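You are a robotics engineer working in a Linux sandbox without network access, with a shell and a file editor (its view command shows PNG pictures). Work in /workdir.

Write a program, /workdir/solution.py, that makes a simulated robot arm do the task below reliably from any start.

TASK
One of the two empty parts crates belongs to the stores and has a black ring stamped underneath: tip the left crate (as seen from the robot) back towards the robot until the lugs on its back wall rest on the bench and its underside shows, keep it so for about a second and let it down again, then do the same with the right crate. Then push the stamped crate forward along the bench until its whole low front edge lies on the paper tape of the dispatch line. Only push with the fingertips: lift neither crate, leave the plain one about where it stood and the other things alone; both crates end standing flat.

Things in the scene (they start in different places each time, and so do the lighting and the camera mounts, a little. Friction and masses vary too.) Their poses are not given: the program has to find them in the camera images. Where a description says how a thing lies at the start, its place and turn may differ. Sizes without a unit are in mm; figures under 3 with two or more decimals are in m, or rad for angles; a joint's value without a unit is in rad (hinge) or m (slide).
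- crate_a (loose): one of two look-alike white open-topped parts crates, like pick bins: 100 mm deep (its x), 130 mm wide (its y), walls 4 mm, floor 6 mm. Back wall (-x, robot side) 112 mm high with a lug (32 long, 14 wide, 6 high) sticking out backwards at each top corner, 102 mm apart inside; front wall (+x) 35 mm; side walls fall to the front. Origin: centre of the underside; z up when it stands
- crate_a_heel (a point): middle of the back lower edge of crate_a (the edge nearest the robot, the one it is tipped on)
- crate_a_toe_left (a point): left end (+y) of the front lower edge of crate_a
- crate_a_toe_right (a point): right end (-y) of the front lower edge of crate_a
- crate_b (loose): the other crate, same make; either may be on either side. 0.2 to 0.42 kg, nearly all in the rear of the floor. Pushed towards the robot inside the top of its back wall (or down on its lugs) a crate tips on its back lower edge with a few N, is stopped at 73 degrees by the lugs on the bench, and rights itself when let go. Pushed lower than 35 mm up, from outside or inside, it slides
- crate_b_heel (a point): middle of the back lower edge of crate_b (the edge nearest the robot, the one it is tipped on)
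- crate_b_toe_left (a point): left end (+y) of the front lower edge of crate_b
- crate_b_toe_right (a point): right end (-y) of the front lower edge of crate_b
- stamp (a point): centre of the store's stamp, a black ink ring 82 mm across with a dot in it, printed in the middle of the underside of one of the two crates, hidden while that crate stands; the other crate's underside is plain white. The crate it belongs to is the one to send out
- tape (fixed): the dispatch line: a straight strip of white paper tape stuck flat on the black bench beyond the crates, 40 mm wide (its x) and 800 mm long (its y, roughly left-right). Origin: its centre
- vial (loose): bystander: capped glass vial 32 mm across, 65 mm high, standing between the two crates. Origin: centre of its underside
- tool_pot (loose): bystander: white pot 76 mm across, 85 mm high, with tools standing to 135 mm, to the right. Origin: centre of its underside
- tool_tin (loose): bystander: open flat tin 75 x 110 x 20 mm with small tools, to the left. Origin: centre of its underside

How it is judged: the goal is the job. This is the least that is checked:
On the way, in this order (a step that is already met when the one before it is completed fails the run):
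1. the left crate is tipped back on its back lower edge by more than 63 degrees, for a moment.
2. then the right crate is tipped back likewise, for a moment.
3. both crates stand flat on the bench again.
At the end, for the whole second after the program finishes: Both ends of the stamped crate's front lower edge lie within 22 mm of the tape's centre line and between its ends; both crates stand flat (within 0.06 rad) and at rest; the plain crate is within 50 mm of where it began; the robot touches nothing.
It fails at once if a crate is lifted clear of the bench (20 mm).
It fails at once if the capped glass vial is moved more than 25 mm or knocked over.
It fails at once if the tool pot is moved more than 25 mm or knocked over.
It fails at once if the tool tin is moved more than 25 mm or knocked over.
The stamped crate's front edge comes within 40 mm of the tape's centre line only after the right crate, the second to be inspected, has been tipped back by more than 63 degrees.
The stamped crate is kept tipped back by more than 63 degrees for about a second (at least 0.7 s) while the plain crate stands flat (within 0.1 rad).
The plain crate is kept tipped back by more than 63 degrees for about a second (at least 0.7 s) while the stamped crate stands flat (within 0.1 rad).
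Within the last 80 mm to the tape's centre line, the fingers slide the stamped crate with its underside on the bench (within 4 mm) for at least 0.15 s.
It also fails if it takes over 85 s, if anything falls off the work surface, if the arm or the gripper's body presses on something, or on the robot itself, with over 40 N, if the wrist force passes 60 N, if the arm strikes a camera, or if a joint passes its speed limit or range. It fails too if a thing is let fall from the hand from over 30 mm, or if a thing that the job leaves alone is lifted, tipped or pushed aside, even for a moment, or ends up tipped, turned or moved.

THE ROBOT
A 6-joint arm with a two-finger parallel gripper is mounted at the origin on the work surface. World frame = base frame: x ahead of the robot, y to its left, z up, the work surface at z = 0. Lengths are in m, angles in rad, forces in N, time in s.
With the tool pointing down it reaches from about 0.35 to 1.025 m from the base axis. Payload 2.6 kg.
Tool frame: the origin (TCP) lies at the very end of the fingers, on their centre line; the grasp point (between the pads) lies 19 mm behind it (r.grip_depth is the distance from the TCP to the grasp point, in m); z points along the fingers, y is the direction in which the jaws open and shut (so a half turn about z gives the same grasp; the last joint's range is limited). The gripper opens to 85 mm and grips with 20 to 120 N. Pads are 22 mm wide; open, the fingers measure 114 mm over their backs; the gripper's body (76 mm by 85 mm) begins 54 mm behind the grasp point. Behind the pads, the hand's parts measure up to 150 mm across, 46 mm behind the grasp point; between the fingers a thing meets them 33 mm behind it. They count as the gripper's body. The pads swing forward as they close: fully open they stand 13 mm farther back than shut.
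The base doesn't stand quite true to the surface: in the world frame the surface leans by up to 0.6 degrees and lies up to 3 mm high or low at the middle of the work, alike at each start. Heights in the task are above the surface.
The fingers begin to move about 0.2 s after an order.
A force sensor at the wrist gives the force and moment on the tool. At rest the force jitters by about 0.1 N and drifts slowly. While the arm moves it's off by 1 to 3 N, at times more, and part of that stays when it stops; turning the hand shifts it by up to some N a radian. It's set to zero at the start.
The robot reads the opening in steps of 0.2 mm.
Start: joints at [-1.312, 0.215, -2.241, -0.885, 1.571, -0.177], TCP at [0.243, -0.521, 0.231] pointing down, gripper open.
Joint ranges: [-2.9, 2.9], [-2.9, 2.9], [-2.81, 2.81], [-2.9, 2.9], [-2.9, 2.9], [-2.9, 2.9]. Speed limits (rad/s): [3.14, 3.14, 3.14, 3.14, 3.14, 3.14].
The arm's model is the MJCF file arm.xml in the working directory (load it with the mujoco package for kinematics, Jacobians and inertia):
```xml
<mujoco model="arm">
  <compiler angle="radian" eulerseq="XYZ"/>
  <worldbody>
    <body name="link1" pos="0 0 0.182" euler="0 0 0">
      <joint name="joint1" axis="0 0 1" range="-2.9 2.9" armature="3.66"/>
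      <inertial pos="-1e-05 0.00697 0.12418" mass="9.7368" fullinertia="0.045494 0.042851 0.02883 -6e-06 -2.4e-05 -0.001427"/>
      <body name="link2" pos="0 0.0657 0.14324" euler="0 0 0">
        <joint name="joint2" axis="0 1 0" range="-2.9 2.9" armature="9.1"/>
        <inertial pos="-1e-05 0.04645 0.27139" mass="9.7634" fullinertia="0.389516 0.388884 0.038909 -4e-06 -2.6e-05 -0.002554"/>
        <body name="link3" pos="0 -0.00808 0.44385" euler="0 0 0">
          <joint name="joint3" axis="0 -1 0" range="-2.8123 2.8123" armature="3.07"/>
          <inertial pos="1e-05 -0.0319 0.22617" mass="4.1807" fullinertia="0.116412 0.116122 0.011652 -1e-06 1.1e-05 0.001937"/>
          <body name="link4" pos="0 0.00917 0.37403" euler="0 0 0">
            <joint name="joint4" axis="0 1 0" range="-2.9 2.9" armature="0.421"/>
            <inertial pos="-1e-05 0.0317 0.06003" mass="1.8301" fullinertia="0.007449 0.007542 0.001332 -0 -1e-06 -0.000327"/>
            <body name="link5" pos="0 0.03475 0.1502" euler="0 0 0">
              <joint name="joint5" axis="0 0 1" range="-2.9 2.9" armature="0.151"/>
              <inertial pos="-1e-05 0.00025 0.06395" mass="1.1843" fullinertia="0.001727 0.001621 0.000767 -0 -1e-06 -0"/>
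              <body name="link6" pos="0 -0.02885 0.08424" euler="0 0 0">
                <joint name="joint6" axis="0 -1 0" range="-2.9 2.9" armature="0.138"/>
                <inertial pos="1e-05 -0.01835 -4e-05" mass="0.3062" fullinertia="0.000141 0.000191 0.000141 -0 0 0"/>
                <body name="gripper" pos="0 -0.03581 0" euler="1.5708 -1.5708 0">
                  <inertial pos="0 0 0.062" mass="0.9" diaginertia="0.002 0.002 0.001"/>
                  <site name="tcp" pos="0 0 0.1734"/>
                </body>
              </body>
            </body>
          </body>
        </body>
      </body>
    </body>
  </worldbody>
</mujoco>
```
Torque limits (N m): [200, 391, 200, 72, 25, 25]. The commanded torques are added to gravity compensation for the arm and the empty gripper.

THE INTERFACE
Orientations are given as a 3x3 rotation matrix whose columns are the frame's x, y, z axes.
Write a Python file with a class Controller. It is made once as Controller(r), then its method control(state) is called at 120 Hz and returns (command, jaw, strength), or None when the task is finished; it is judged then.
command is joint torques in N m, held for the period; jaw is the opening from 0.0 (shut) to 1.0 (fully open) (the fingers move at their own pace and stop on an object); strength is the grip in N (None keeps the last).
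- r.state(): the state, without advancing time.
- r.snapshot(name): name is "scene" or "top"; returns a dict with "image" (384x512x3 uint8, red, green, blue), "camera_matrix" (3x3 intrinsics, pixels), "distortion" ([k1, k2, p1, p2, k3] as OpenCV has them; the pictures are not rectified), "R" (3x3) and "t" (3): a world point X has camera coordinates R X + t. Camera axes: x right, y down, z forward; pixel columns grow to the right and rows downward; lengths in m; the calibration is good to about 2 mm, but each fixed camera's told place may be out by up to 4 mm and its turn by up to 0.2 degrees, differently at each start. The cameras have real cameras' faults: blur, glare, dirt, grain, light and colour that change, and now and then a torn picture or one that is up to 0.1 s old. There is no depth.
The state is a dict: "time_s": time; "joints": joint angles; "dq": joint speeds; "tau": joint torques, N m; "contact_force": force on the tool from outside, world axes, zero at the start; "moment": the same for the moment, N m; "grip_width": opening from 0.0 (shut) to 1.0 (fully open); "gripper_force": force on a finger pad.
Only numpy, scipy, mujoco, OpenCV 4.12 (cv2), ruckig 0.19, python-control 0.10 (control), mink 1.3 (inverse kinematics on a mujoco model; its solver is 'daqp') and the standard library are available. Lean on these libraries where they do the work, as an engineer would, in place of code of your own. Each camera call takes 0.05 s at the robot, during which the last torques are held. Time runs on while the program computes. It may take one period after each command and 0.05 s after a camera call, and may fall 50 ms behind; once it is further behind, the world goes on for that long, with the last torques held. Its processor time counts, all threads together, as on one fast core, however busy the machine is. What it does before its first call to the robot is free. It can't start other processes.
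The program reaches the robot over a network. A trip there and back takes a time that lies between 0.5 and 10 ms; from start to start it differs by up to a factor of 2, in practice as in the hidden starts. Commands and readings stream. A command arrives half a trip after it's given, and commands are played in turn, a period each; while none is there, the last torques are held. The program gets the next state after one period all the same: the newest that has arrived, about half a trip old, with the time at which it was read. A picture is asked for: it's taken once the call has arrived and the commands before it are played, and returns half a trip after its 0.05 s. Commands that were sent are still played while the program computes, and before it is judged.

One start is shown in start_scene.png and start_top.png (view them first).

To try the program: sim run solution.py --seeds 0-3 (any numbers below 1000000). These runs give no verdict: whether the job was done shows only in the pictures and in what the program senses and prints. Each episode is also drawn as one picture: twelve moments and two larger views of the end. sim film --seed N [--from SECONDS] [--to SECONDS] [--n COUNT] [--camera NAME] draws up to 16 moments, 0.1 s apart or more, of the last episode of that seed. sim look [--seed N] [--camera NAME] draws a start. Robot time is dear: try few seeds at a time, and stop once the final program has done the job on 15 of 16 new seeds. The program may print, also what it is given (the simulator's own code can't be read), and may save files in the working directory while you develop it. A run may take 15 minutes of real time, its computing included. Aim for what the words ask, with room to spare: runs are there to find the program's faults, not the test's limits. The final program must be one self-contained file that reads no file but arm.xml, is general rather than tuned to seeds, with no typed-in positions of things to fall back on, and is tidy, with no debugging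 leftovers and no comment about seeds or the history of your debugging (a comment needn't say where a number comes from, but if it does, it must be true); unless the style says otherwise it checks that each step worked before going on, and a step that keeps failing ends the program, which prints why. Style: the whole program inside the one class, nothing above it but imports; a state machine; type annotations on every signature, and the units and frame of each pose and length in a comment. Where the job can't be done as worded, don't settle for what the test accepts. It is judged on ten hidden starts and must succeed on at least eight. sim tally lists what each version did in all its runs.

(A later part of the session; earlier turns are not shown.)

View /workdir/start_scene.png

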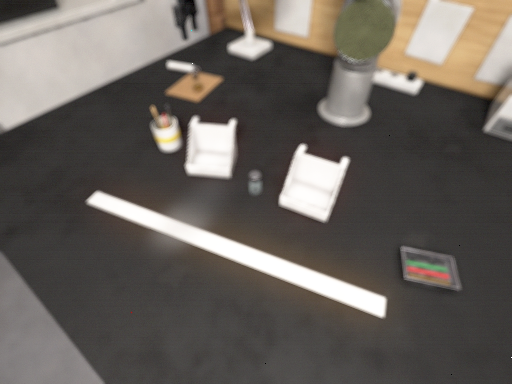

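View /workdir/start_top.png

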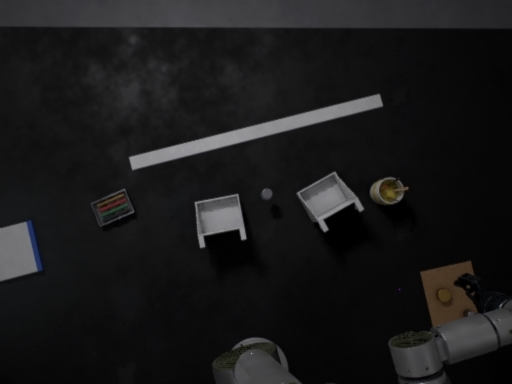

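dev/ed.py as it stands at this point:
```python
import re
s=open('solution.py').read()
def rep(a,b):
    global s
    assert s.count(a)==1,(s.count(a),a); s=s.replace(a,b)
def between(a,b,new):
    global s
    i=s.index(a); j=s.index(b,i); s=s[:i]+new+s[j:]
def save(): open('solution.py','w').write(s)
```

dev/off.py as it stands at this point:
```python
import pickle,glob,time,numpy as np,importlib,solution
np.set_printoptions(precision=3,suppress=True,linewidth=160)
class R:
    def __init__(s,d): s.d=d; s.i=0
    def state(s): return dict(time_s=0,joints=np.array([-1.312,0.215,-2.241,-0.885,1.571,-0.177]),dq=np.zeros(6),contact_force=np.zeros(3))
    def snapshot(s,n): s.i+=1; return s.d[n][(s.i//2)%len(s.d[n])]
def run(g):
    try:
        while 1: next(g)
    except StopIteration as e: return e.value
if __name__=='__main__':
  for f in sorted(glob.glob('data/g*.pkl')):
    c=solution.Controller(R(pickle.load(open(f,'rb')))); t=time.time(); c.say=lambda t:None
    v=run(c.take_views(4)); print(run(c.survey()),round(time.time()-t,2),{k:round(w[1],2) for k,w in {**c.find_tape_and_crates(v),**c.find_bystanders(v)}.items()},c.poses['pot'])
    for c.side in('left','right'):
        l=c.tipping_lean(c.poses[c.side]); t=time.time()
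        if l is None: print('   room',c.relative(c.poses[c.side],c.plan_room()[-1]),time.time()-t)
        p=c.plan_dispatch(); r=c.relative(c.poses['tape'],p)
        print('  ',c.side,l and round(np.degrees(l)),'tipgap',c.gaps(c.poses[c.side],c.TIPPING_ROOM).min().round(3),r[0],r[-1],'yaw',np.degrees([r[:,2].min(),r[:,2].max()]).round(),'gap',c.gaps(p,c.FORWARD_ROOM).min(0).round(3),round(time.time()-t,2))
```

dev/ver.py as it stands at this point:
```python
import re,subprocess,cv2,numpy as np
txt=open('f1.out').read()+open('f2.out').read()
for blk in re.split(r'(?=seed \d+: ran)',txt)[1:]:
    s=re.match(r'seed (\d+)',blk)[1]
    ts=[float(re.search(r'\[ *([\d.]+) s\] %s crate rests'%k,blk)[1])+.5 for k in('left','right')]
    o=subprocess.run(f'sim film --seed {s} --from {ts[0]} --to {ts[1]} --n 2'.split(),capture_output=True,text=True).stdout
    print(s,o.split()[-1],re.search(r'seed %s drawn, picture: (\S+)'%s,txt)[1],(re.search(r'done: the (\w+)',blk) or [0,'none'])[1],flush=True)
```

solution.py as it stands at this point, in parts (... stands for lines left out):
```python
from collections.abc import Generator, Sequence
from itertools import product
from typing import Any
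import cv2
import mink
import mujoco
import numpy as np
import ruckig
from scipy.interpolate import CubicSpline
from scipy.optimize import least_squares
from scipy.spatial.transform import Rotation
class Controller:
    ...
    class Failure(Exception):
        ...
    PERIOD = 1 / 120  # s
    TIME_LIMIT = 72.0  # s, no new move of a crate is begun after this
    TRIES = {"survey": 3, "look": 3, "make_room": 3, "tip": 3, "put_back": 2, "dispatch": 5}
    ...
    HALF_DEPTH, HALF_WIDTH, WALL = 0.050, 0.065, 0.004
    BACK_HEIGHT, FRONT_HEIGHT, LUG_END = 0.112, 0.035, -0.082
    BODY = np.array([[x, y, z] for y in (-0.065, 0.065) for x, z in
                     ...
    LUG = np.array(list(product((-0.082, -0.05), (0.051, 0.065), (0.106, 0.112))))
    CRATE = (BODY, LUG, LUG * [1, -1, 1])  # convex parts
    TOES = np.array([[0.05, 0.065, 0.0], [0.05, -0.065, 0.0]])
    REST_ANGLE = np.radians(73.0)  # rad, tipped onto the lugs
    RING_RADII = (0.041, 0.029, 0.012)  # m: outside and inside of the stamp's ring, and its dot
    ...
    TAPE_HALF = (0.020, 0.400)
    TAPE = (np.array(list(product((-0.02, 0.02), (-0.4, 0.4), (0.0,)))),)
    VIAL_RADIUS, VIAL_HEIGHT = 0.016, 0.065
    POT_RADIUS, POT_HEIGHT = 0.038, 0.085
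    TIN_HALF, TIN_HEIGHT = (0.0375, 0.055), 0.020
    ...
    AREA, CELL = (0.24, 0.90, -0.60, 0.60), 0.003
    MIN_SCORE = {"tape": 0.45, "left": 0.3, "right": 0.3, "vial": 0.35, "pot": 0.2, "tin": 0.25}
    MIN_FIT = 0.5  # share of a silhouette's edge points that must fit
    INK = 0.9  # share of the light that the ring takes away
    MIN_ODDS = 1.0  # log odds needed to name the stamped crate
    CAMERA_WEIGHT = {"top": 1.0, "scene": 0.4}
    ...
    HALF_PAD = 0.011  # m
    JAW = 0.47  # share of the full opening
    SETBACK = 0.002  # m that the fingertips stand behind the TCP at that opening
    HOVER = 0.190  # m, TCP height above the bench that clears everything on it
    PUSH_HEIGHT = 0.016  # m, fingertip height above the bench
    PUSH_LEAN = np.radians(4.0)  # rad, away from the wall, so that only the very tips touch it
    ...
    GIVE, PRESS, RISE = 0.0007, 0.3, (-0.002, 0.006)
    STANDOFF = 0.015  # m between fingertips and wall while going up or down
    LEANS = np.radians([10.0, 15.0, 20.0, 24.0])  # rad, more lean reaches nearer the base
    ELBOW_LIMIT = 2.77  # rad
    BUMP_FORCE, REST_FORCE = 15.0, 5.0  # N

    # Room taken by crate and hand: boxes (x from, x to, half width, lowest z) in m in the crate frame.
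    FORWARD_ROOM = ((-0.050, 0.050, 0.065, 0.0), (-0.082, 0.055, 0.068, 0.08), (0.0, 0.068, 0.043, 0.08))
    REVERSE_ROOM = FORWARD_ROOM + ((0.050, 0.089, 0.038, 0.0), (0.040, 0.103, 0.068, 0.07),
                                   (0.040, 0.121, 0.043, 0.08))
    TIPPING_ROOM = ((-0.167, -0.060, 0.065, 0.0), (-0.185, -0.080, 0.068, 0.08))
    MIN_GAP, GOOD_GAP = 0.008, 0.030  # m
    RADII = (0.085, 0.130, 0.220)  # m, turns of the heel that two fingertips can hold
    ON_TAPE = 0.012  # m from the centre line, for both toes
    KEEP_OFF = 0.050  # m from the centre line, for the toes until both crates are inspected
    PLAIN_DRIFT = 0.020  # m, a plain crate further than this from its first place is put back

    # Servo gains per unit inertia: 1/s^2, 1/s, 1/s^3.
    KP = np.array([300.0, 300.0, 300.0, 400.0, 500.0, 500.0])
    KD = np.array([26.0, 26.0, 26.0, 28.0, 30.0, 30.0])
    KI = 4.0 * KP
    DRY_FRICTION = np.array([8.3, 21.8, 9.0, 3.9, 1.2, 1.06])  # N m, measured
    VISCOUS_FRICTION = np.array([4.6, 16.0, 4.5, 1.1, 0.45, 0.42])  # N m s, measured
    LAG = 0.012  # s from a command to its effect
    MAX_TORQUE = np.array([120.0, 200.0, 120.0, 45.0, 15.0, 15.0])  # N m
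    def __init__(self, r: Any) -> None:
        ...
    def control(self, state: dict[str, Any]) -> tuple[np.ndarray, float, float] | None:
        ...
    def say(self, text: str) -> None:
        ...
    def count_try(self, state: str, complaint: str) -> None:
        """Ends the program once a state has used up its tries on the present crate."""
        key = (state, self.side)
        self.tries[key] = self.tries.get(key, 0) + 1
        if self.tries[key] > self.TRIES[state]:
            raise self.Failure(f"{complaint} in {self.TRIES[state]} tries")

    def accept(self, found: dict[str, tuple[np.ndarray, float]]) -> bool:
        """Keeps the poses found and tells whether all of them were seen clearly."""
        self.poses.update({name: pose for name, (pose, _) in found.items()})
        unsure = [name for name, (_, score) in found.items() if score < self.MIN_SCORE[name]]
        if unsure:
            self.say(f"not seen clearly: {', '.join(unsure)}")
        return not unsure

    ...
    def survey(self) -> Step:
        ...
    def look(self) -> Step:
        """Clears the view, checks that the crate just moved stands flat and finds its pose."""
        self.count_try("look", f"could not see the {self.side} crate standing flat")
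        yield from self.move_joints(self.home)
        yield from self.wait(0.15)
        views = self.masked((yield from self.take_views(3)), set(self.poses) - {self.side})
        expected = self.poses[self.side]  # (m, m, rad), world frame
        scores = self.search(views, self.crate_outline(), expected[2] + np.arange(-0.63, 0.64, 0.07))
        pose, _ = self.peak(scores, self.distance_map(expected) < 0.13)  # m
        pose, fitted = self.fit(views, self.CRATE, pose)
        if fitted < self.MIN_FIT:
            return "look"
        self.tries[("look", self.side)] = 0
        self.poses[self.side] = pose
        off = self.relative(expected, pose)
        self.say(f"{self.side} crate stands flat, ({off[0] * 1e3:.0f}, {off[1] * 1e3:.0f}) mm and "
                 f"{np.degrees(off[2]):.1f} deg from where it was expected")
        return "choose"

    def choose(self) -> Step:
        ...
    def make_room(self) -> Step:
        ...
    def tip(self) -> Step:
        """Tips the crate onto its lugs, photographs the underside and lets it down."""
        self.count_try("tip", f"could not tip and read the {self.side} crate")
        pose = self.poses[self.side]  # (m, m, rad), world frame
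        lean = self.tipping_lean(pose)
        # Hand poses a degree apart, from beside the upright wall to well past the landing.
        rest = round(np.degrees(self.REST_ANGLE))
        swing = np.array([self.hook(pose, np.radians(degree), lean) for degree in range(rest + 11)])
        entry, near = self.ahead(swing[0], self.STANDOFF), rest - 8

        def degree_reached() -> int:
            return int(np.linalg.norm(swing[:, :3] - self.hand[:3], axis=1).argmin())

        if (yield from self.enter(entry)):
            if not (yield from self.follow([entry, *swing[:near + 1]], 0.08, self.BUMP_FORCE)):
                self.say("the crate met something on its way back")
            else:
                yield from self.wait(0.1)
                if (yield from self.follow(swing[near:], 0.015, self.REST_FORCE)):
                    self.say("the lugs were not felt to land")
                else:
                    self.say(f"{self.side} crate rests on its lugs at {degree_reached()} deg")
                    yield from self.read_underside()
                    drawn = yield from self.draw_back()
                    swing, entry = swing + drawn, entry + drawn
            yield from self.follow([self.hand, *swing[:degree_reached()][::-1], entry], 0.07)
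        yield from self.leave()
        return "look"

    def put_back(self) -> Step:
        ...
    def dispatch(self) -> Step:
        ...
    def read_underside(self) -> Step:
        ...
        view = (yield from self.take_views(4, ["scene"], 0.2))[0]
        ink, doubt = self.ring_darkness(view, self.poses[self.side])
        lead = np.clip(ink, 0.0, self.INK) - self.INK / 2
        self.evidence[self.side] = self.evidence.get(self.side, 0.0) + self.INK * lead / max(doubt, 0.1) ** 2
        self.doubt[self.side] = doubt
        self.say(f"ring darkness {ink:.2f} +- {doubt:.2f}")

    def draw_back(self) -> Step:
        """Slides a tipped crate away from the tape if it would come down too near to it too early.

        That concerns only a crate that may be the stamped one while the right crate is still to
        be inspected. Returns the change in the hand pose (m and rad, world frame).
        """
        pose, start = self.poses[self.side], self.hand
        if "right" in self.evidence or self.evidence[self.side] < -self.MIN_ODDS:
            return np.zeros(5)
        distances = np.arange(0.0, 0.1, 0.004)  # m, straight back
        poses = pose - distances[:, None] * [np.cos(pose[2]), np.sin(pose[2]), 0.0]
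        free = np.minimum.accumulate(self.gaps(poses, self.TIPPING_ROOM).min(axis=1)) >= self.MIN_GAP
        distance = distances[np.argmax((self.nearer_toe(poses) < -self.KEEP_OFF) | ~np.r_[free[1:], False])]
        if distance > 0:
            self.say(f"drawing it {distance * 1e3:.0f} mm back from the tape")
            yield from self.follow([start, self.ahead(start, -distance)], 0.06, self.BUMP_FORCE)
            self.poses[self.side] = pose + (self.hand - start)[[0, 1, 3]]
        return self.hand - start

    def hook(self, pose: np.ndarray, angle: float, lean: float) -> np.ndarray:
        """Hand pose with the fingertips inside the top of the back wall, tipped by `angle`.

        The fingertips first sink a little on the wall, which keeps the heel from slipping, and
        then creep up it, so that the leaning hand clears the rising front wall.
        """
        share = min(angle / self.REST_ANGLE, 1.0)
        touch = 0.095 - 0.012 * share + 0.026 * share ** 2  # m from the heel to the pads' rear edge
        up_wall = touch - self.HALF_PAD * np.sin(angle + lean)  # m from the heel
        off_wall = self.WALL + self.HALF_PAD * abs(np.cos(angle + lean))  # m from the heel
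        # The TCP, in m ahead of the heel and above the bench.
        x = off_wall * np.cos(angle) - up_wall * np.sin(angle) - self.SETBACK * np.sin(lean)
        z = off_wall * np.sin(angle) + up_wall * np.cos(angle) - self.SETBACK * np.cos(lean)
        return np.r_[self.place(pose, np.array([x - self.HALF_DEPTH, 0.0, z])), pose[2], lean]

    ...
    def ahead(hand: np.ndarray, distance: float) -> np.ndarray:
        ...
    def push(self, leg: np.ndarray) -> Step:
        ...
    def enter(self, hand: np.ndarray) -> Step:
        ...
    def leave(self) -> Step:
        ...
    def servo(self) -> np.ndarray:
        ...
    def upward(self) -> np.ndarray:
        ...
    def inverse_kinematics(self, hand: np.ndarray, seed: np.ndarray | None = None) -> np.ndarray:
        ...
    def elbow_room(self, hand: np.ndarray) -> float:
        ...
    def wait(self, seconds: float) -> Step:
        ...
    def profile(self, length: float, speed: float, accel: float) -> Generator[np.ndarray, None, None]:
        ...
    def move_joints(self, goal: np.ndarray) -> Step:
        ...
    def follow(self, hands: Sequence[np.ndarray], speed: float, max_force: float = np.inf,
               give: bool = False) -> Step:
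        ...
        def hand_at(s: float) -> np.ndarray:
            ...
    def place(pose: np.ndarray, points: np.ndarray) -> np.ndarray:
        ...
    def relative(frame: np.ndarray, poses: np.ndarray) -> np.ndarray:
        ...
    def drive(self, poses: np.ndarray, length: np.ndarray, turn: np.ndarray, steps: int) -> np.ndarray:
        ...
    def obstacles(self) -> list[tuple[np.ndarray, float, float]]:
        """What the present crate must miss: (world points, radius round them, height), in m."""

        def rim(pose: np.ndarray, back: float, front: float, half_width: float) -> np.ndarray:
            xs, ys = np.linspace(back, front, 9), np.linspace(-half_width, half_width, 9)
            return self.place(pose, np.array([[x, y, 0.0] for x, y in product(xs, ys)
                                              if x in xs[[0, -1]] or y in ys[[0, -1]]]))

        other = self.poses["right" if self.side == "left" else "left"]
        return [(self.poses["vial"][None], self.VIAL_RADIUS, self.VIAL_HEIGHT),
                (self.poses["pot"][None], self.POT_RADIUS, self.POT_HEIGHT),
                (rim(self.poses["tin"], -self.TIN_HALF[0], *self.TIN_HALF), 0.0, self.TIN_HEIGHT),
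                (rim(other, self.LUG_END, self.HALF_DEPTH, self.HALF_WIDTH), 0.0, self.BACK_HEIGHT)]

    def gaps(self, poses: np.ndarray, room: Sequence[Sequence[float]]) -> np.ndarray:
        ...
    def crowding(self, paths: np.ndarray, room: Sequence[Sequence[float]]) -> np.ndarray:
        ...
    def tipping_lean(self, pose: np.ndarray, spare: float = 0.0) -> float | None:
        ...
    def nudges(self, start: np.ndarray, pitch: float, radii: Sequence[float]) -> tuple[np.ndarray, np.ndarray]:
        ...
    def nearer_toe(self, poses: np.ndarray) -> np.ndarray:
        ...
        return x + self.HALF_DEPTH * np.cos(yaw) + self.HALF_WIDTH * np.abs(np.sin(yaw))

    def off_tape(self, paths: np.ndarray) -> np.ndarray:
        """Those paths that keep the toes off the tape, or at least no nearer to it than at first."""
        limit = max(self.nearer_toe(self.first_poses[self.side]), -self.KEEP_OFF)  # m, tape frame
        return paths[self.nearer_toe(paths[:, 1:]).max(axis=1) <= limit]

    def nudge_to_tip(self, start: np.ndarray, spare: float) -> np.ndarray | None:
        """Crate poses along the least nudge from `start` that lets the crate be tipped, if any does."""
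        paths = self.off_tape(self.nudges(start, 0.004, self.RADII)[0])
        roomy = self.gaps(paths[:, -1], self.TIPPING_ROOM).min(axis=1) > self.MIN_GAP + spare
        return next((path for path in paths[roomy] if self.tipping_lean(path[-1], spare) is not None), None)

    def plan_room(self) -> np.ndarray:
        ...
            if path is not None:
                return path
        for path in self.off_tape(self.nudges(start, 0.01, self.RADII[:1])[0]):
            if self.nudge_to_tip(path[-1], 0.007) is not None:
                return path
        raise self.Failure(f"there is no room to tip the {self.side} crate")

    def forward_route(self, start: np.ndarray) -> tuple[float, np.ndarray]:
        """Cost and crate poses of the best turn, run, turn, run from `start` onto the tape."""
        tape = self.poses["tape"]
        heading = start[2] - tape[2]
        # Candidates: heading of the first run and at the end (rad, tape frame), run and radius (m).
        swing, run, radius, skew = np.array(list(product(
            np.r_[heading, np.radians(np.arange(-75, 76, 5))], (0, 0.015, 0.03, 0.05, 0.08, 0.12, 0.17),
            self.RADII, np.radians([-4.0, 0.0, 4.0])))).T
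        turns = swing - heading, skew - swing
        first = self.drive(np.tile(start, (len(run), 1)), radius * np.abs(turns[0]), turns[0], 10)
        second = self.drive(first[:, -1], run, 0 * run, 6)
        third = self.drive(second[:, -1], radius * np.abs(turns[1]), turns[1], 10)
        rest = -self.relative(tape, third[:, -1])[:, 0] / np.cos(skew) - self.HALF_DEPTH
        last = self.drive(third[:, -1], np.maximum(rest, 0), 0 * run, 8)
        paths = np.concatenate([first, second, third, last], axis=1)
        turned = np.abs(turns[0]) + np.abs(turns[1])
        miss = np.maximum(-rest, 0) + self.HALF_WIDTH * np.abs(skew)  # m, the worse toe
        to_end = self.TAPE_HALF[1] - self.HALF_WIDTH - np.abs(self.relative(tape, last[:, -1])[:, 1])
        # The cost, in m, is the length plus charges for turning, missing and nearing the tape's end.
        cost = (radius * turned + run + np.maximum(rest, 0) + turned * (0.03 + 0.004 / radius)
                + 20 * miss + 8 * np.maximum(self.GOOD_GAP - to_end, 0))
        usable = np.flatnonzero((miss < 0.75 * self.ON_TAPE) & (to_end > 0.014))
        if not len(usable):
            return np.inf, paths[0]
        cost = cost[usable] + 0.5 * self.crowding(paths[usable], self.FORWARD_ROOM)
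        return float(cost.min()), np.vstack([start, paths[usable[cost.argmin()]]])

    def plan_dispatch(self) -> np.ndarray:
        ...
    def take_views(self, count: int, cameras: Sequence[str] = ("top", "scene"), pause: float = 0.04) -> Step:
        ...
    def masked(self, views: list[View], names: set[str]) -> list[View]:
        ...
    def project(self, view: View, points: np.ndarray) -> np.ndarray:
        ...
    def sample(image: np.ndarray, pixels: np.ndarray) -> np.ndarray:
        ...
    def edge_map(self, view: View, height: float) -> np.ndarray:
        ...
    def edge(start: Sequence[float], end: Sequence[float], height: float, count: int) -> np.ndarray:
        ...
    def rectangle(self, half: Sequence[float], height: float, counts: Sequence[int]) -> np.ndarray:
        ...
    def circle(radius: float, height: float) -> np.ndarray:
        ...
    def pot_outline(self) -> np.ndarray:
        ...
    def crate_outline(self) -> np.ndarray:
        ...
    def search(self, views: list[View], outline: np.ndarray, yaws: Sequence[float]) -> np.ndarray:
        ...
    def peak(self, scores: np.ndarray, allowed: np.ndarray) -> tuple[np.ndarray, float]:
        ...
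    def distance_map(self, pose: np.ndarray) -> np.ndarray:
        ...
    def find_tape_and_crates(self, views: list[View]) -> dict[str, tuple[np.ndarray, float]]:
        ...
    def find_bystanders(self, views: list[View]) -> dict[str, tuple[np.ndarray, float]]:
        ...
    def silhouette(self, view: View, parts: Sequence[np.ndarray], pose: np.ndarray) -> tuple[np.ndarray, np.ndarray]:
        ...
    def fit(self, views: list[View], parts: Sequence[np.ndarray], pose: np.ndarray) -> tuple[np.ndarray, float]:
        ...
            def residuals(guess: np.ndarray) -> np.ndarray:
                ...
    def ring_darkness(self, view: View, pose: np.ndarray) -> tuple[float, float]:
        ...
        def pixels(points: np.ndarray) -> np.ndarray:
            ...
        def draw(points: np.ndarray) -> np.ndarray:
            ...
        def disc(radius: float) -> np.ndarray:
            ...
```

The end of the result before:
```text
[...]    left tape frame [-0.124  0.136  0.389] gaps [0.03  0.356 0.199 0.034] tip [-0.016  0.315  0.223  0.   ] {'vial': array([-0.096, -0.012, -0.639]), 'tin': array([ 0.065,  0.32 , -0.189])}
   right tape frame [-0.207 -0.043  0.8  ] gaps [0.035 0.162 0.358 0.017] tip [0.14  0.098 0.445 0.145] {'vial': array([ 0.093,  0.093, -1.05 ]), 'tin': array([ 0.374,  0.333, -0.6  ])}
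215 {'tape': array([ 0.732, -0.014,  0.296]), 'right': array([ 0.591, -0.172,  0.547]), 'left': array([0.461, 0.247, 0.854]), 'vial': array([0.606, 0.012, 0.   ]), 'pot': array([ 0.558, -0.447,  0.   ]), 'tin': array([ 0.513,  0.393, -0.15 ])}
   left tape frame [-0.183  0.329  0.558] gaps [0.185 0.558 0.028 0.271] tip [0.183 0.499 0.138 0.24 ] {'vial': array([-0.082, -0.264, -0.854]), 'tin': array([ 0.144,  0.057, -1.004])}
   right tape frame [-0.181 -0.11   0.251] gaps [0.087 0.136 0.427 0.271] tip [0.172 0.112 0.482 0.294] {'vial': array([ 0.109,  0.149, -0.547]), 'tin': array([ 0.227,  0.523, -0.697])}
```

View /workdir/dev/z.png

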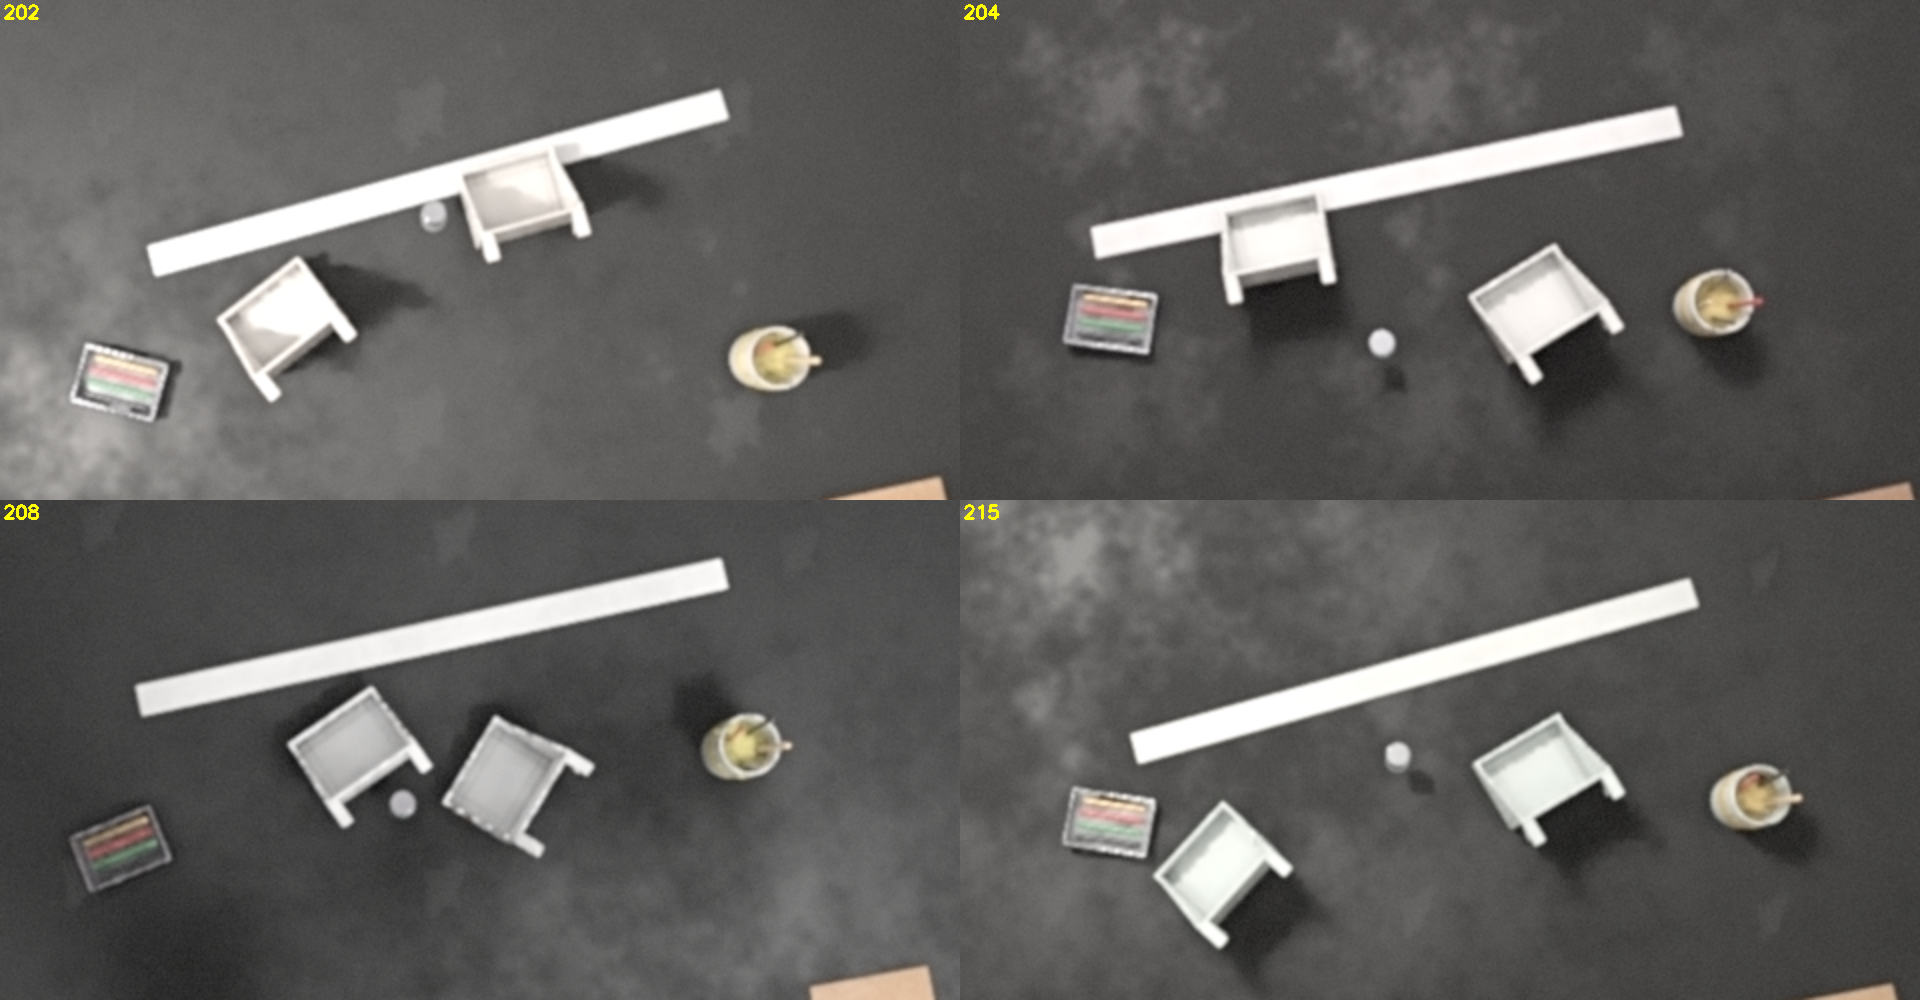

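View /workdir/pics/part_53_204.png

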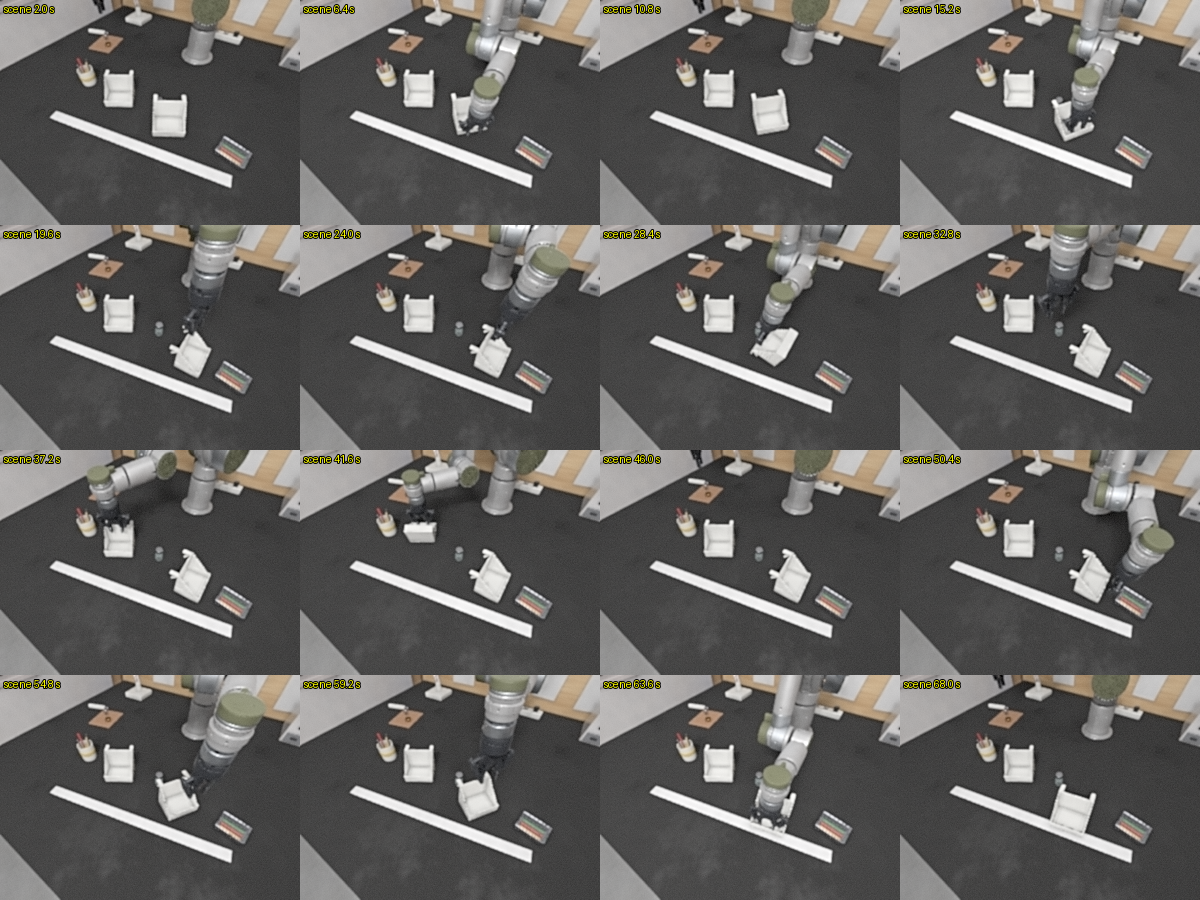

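```bash
cd /workdir/dev; cat > e12.py <<'E'
from ed import *
between('    def draw_back','    def hook(self','''    def draw_back(self, distance: float) -> Step:
        """Slides the tipped crate `distance` m straight back, unless it is clearly the plain one.

        Returns the change in the hand pose (m and rad, world frame).
        """
        start = self.hand
        if distance > 0 and self.may_be_stamped():
            self.say(f"drawing it {distance * 1e3:.0f} mm back")
            yield from self.follow([start, self.ahead(start, -distance)], 0.06, self.BUMP_FORCE)
            self.poses[self.side] = self.poses[self.side] + (self.hand - start)[[0, 1, 3]]
        return self.hand - start

''')
rep('drawn = yield from self.draw_back()','drawn = yield from self.draw_back(retreat)')
rep('''        lean = self.tipping_lean(pose)
''','''        retreat, lean = self.plan_tip()
''')
rep('''    def accept(self''','''    def other_side(self) -> str:
        return "right" if self.side == "left" else "left"

    def may_be_stamped(self) -> bool:
        """Whether what has been seen so far leaves the present crate in question."""
        return self.evidence.get(self.side, 0.0) - self.evidence.get(self.other_side(), 0.0) > -self.MIN_ODDS

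    def accept(self''')
rep('other = self.poses["right" if self.side == "left" else "left"]','other = self.poses[self.other_side()]')
rep('RADII = (0.085, 0.130, 0.220)','RADII = (0.072, 0.095, 0.140, 0.220)')
between('    def nudge_to_tip','    def forward_route','''    def plan_tip(self) -> tuple[float, float]:
        """How far in m to draw the crate back if it proves stamped, and the hand's lean in rad.

        It is drawn back so as not to come down near the tape while the right crate is still to be
        inspected, and further if that opens a way to the tape.
        """
        pose = self.poses[self.side]
        early = self.side == "left" and "right" not in self.evidence
        lean, options = 0.0, []
        for distance in np.arange(0.0, 0.1, 0.008):  # m
            drawn = pose - distance * np.array([np.cos(pose[2]), np.sin(pose[2]), 0.0])
            needed = self.tipping_lean(drawn)
            if needed is None:
                break
            lean = max(lean, needed)
            too_near = max(self.nearer_toe(drawn) + self.KEEP_OFF, 0.0) if early else 0.0  # m
            cost = self.forward_route(drawn)[0] if too_near == 0 and self.may_be_stamped() else np.inf
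            options.append((too_near, cost + distance, float(distance), lean))
            if cost < self.EASY_ROUTE:
                break
        return min(options)[2:]

    def nudge_to_tip(self, start: np.ndarray, spare: float, keep_off: bool) -> np.ndarray | None:
        """Crate poses along the least nudge from `start` that lets the crate be tipped, if any does."""
        paths = self.nudges(start, 0.004, self.RADII)[0]
        if keep_off:
            paths = self.off_tape(paths)
        roomy = self.gaps(paths[:, -1], self.TIPPING_ROOM).min(axis=1) > self.MIN_GAP + spare
        return next((path for path in paths[roomy] if self.tipping_lean(path[-1], spare) is not None), None)

    def plan_room(self) -> np.ndarray:
        """Crate poses along the nudge that makes room to tip it, or the first of two that do."""
        start, keep_off = self.poses[self.side], self.may_be_stamped()
        for spare in (0.007, 0.003):  # m
            path = self.nudge_to_tip(start, spare, keep_off)
            if path is not None:
                return path
        for path in self.off_tape(self.nudges(start, 0.01, self.RADII[:1])[0]):
            if self.nudge_to_tip(path[-1], 0.007, keep_off) is not None:
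                return path
        path = self.nudge_to_tip(start, 0.005, keep_off=False)
        if path is None:
            raise self.Failure(f"there is no room to tip the {self.side} crate")
        self.say(f"the only room to tip the {self.side} crate is near the tape, so it goes there early")
        return path

''')
rep('''    ON_TAPE =''','''    EASY_ROUTE = 0.6  # m, cost of a route below which no better one is sought
    ON_TAPE =''')
save()
E
python e12.py; cat > mc.py <<'E'
import numpy as np,solution,collections,sys,time,re
from off import R
np.set_printoptions(precision=3,suppress=True,linewidth=200)
c=solution.Controller(R(None)); rng=np.random.default_rng(int(sys.argv[1])); U=rng.uniform; C=collections.Counter(); tmax=0
def play(P,st):
    c.poses=dict(P); c.first_poses=dict(P); c.evidence={}; steps=[]; c.say=lambda t:steps.append('EARLY' if c.side==st else 'early')
    try:
        for c.side in('left','right'):
            k=0
            while c.tipping_lean(c.poses[c.side]) is None:
                k+=1
                if k>3: raise c.Failure('tries')
                steps.append('room'); c.poses[c.side]=c.plan_room()[-1]
            d,l=c.plan_tip(); c.evidence[c.side]=10 if c.side==st else -10; p=c.poses[c.side]
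            if c.side==st and d>0: c.poses[st]=p-d*np.array([np.cos(p[2]),np.sin(p[2]),0]); steps.append('draw')
        c.side=st
        for i in range(3):
            leg=c.plan_dispatch(); c.poses[st]=leg[-1]
            if c.relative(leg[0],leg[1])[0]>0: break
            steps.append('rev')
        c.side='left' if st=='right' else 'right'
        for i in range(3):
            dr=np.linalg.norm((c.poses[c.side]-P[c.side])[:2])
            if dr<=c.PLAIN_DRIFT: break
            if i==2: raise c.Failure('putback>50' if dr>.048 else 'putback ok')
            c.poses[c.side]=c.nudges(c.poses[c.side],.004,c.RADII)[0][0,-1]; steps.append('put')
        return ' '.join(steps)
    except c.Failure as e: return 'FAIL '+' '.join(steps)+' '+str(e)
if sys.argv[1]=='0':
    for blk in re.split(r'(?=seed \d+: ran)',open('f1.out').read()+open('f2.out').read())[1:]:
        P={n:np.array(v.split(),float) for n,v in re.findall(r'(\w+) \[([-\d. e]+)\]',re.search('found.*',blk)[0])}; print(blk[5:8],[play(P,s) for s in('left','right')])
    sys.exit()
n=0
while n<130:
    P=dict(tape=[U(.695,.735),U(-.02,.03),U(.16,.32)],left=[U(.40,.65),U(.05,.31),U(.27,.93)],right=[U(.41,.6),U(-.28,-.03),U(.22,1.07)],vial=[U(.49,.69),U(-.05,.05),0],pot=[U(.47,.61),U(-.46,-.34),0],tin=[U(.43,.6),U(.34,.46),U(-.45,.45)])
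    P={k:np.array(v,float) for k,v in P.items()}; c.poses=dict(P); ok=True
    for c.side in('left','right'): ok&=(c.gaps(P[c.side],c.FORWARD_ROOM)>[.025,.003,.025,.015]).all()
    if not ok: continue
    n+=1
    for st in('left','right'):
        if c.nearer_toe(P[st])>0: continue
        t=time.time(); print(play(P,st)); tmax=max(tmax,time.time()-t)
print('tmax',round(tmax))
E
export OMP_NUM_THREADS=1 OPENBLAS_NUM_THREADS=1; for i in 1 2 3; do python mc.py $i > mc$i.out 2>&1 & done; python mc.py 0; wait; cat mc[123].out | sort | uniq -c | sort -rn
```

```text
200 ['', '']
201 ['', '']
202 ['room', 'room draw']
203 ['', '']
204 ['room room rev', 'room room put']
205 ['draw', '']
206 ['', 'draw']
207 ['', '']
208 ['room room draw', 'room room put put']
209 ['', '']
210 ['', '']
211 ['draw', '']
212 ['', '']
213 ['', '']
214 ['draw', '']
215 ['', '']
    340 
     66 draw
     53 room
     24 room put
      7 room room put
      5 room room rev
      5 room room
      4 room draw
      2 room room room rev put
      2 room room put put
      2 room draw put
      2 draw room put
      2 draw room
      1 tmax 3
      1 tmax 2
      1 room room room put put
      1 room room room put
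      1 rev
      1 Traceback (most recent call last):
      1 IndexError: index 0 is out of bounds for axis 0 with size 0
      1 FAIL room there is no free way to the tape
      1 FAIL room room put put putback ok
      1 FAIL room put put putback>50
      1   File "/workdir/dev/mc.py", line 42, in <module>
      1   File "/workdir/dev/mc.py", line 26, in play
      1     t=time.time(); print(play(P,st)); tmax=max(tmax,time.time()-t)
      1     c.poses[c.side]=c.nudges(c.poses[c.side],.004,c.RADII)[0][0,-1]; steps.append('put')
      1                     ~~~~~~~~~~~~~~~~~~~~~~~~~~~~~~~~~~~~~~~~~^^^^^^
      1                          ~~~~^^^^^^
```

```bash
cd /workdir; awk 'length>120' solution.py; md5sum solution.py; sim run solution.py --seeds 208,215,206 > dev/f0.out; grep -v "printed\|found\|rests" dev/f0.out | sed 's/peaks (.*limit)//; s/from where it was expected//'; sim tally | tail -1
```

```text
5fc3e0c3832ee9b7e7996b712f2085ec  solution.py
seed 208: ran (75.1 s, 1.56 s of it while the program computed)
  : {'wrist_N': 13.01, 'joint_speed': 0.48}
    [ 11.0 s] left crate stands flat, (-1, -1) mm and 0.2 deg 
    [ 23.3 s] left crate stands flat, (1, -1) mm and -0.3 deg 
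    [ 31.0 s] ring darkness 0.00 +- inf
    [ 31.0 s] drawing it 24 mm back
    [ 37.9 s] left crate stands flat, (-0, -1) mm and -0.4 deg 
    [ 45.0 s] ring darkness 0.96 +- 0.17
    [ 50.6 s] right crate stands flat, (-0, 0) mm and -0.1 deg 
    [ 62.2 s] right crate stands flat, (-4, -1) mm and 0.6 deg 
    [ 73.6 s] left crate stands flat, (-1, 1) mm and -0.2 deg 
    [ 73.8 s] done: the right crate's toes are [-4. -3.] mm from the tape's centre line
seed 215: ran (41.28 s, 1.13 s of it while the program computed)
  : {'wrist_N': 10.99, 'joint_speed': 0.48}
    [  9.3 s] ring darkness 0.91 +- 0.22
    [ 15.2 s] left crate stands flat, (-0, -0) mm and -0.2 deg 
    [ 22.2 s] ring darkness -0.03 +- 0.06
    [ 27.7 s] right crate stands flat, (-0, 0) mm and 0.1 deg 
    [ 39.8 s] left crate stands flat, (0, 0) mm and -0.9 deg 
    [ 40.0 s] done: the left crate's toes are [ 1. -1.] mm from the tape's centre line
seed 206: ran (43.17 s, 1.06 s of it while the program computed)
  : {'wrist_N': 12.21, 'joint_speed': 0.48}
    [  8.8 s] ring darkness -0.05 +- 0.23
    [ 14.6 s] left crate stands flat, (-0, -0) mm and -0.1 deg 
    [ 21.8 s] ring darkness 1.27 +- 0.24
    [ 21.8 s] drawing it 40 mm back
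    [ 28.4 s] right crate stands flat, (-1, 1) mm and 0.3 deg 
    [ 41.7 s] right crate stands flat, (-3, 1) mm and 0.1 deg 
    [ 41.9 s] done: the right crate's toes are [-4. -3.] mm from the tape's centre line
seed 206 drawn, picture: /workdir/pics/film_65_206.png
seed 208 drawn, picture: /workdir/pics/film_65_208.png
seed 215 drawn, picture: /workdir/pics/film_65_215.png
3 run
version 11, solution.py as it stands: 3 runs, on seeds 206,208,215; peak wrist force 13 N, highest fall 0 mm, largest shift of a thing to be left alone 19 mm
```

View /workdir/pics/film_65_208.png

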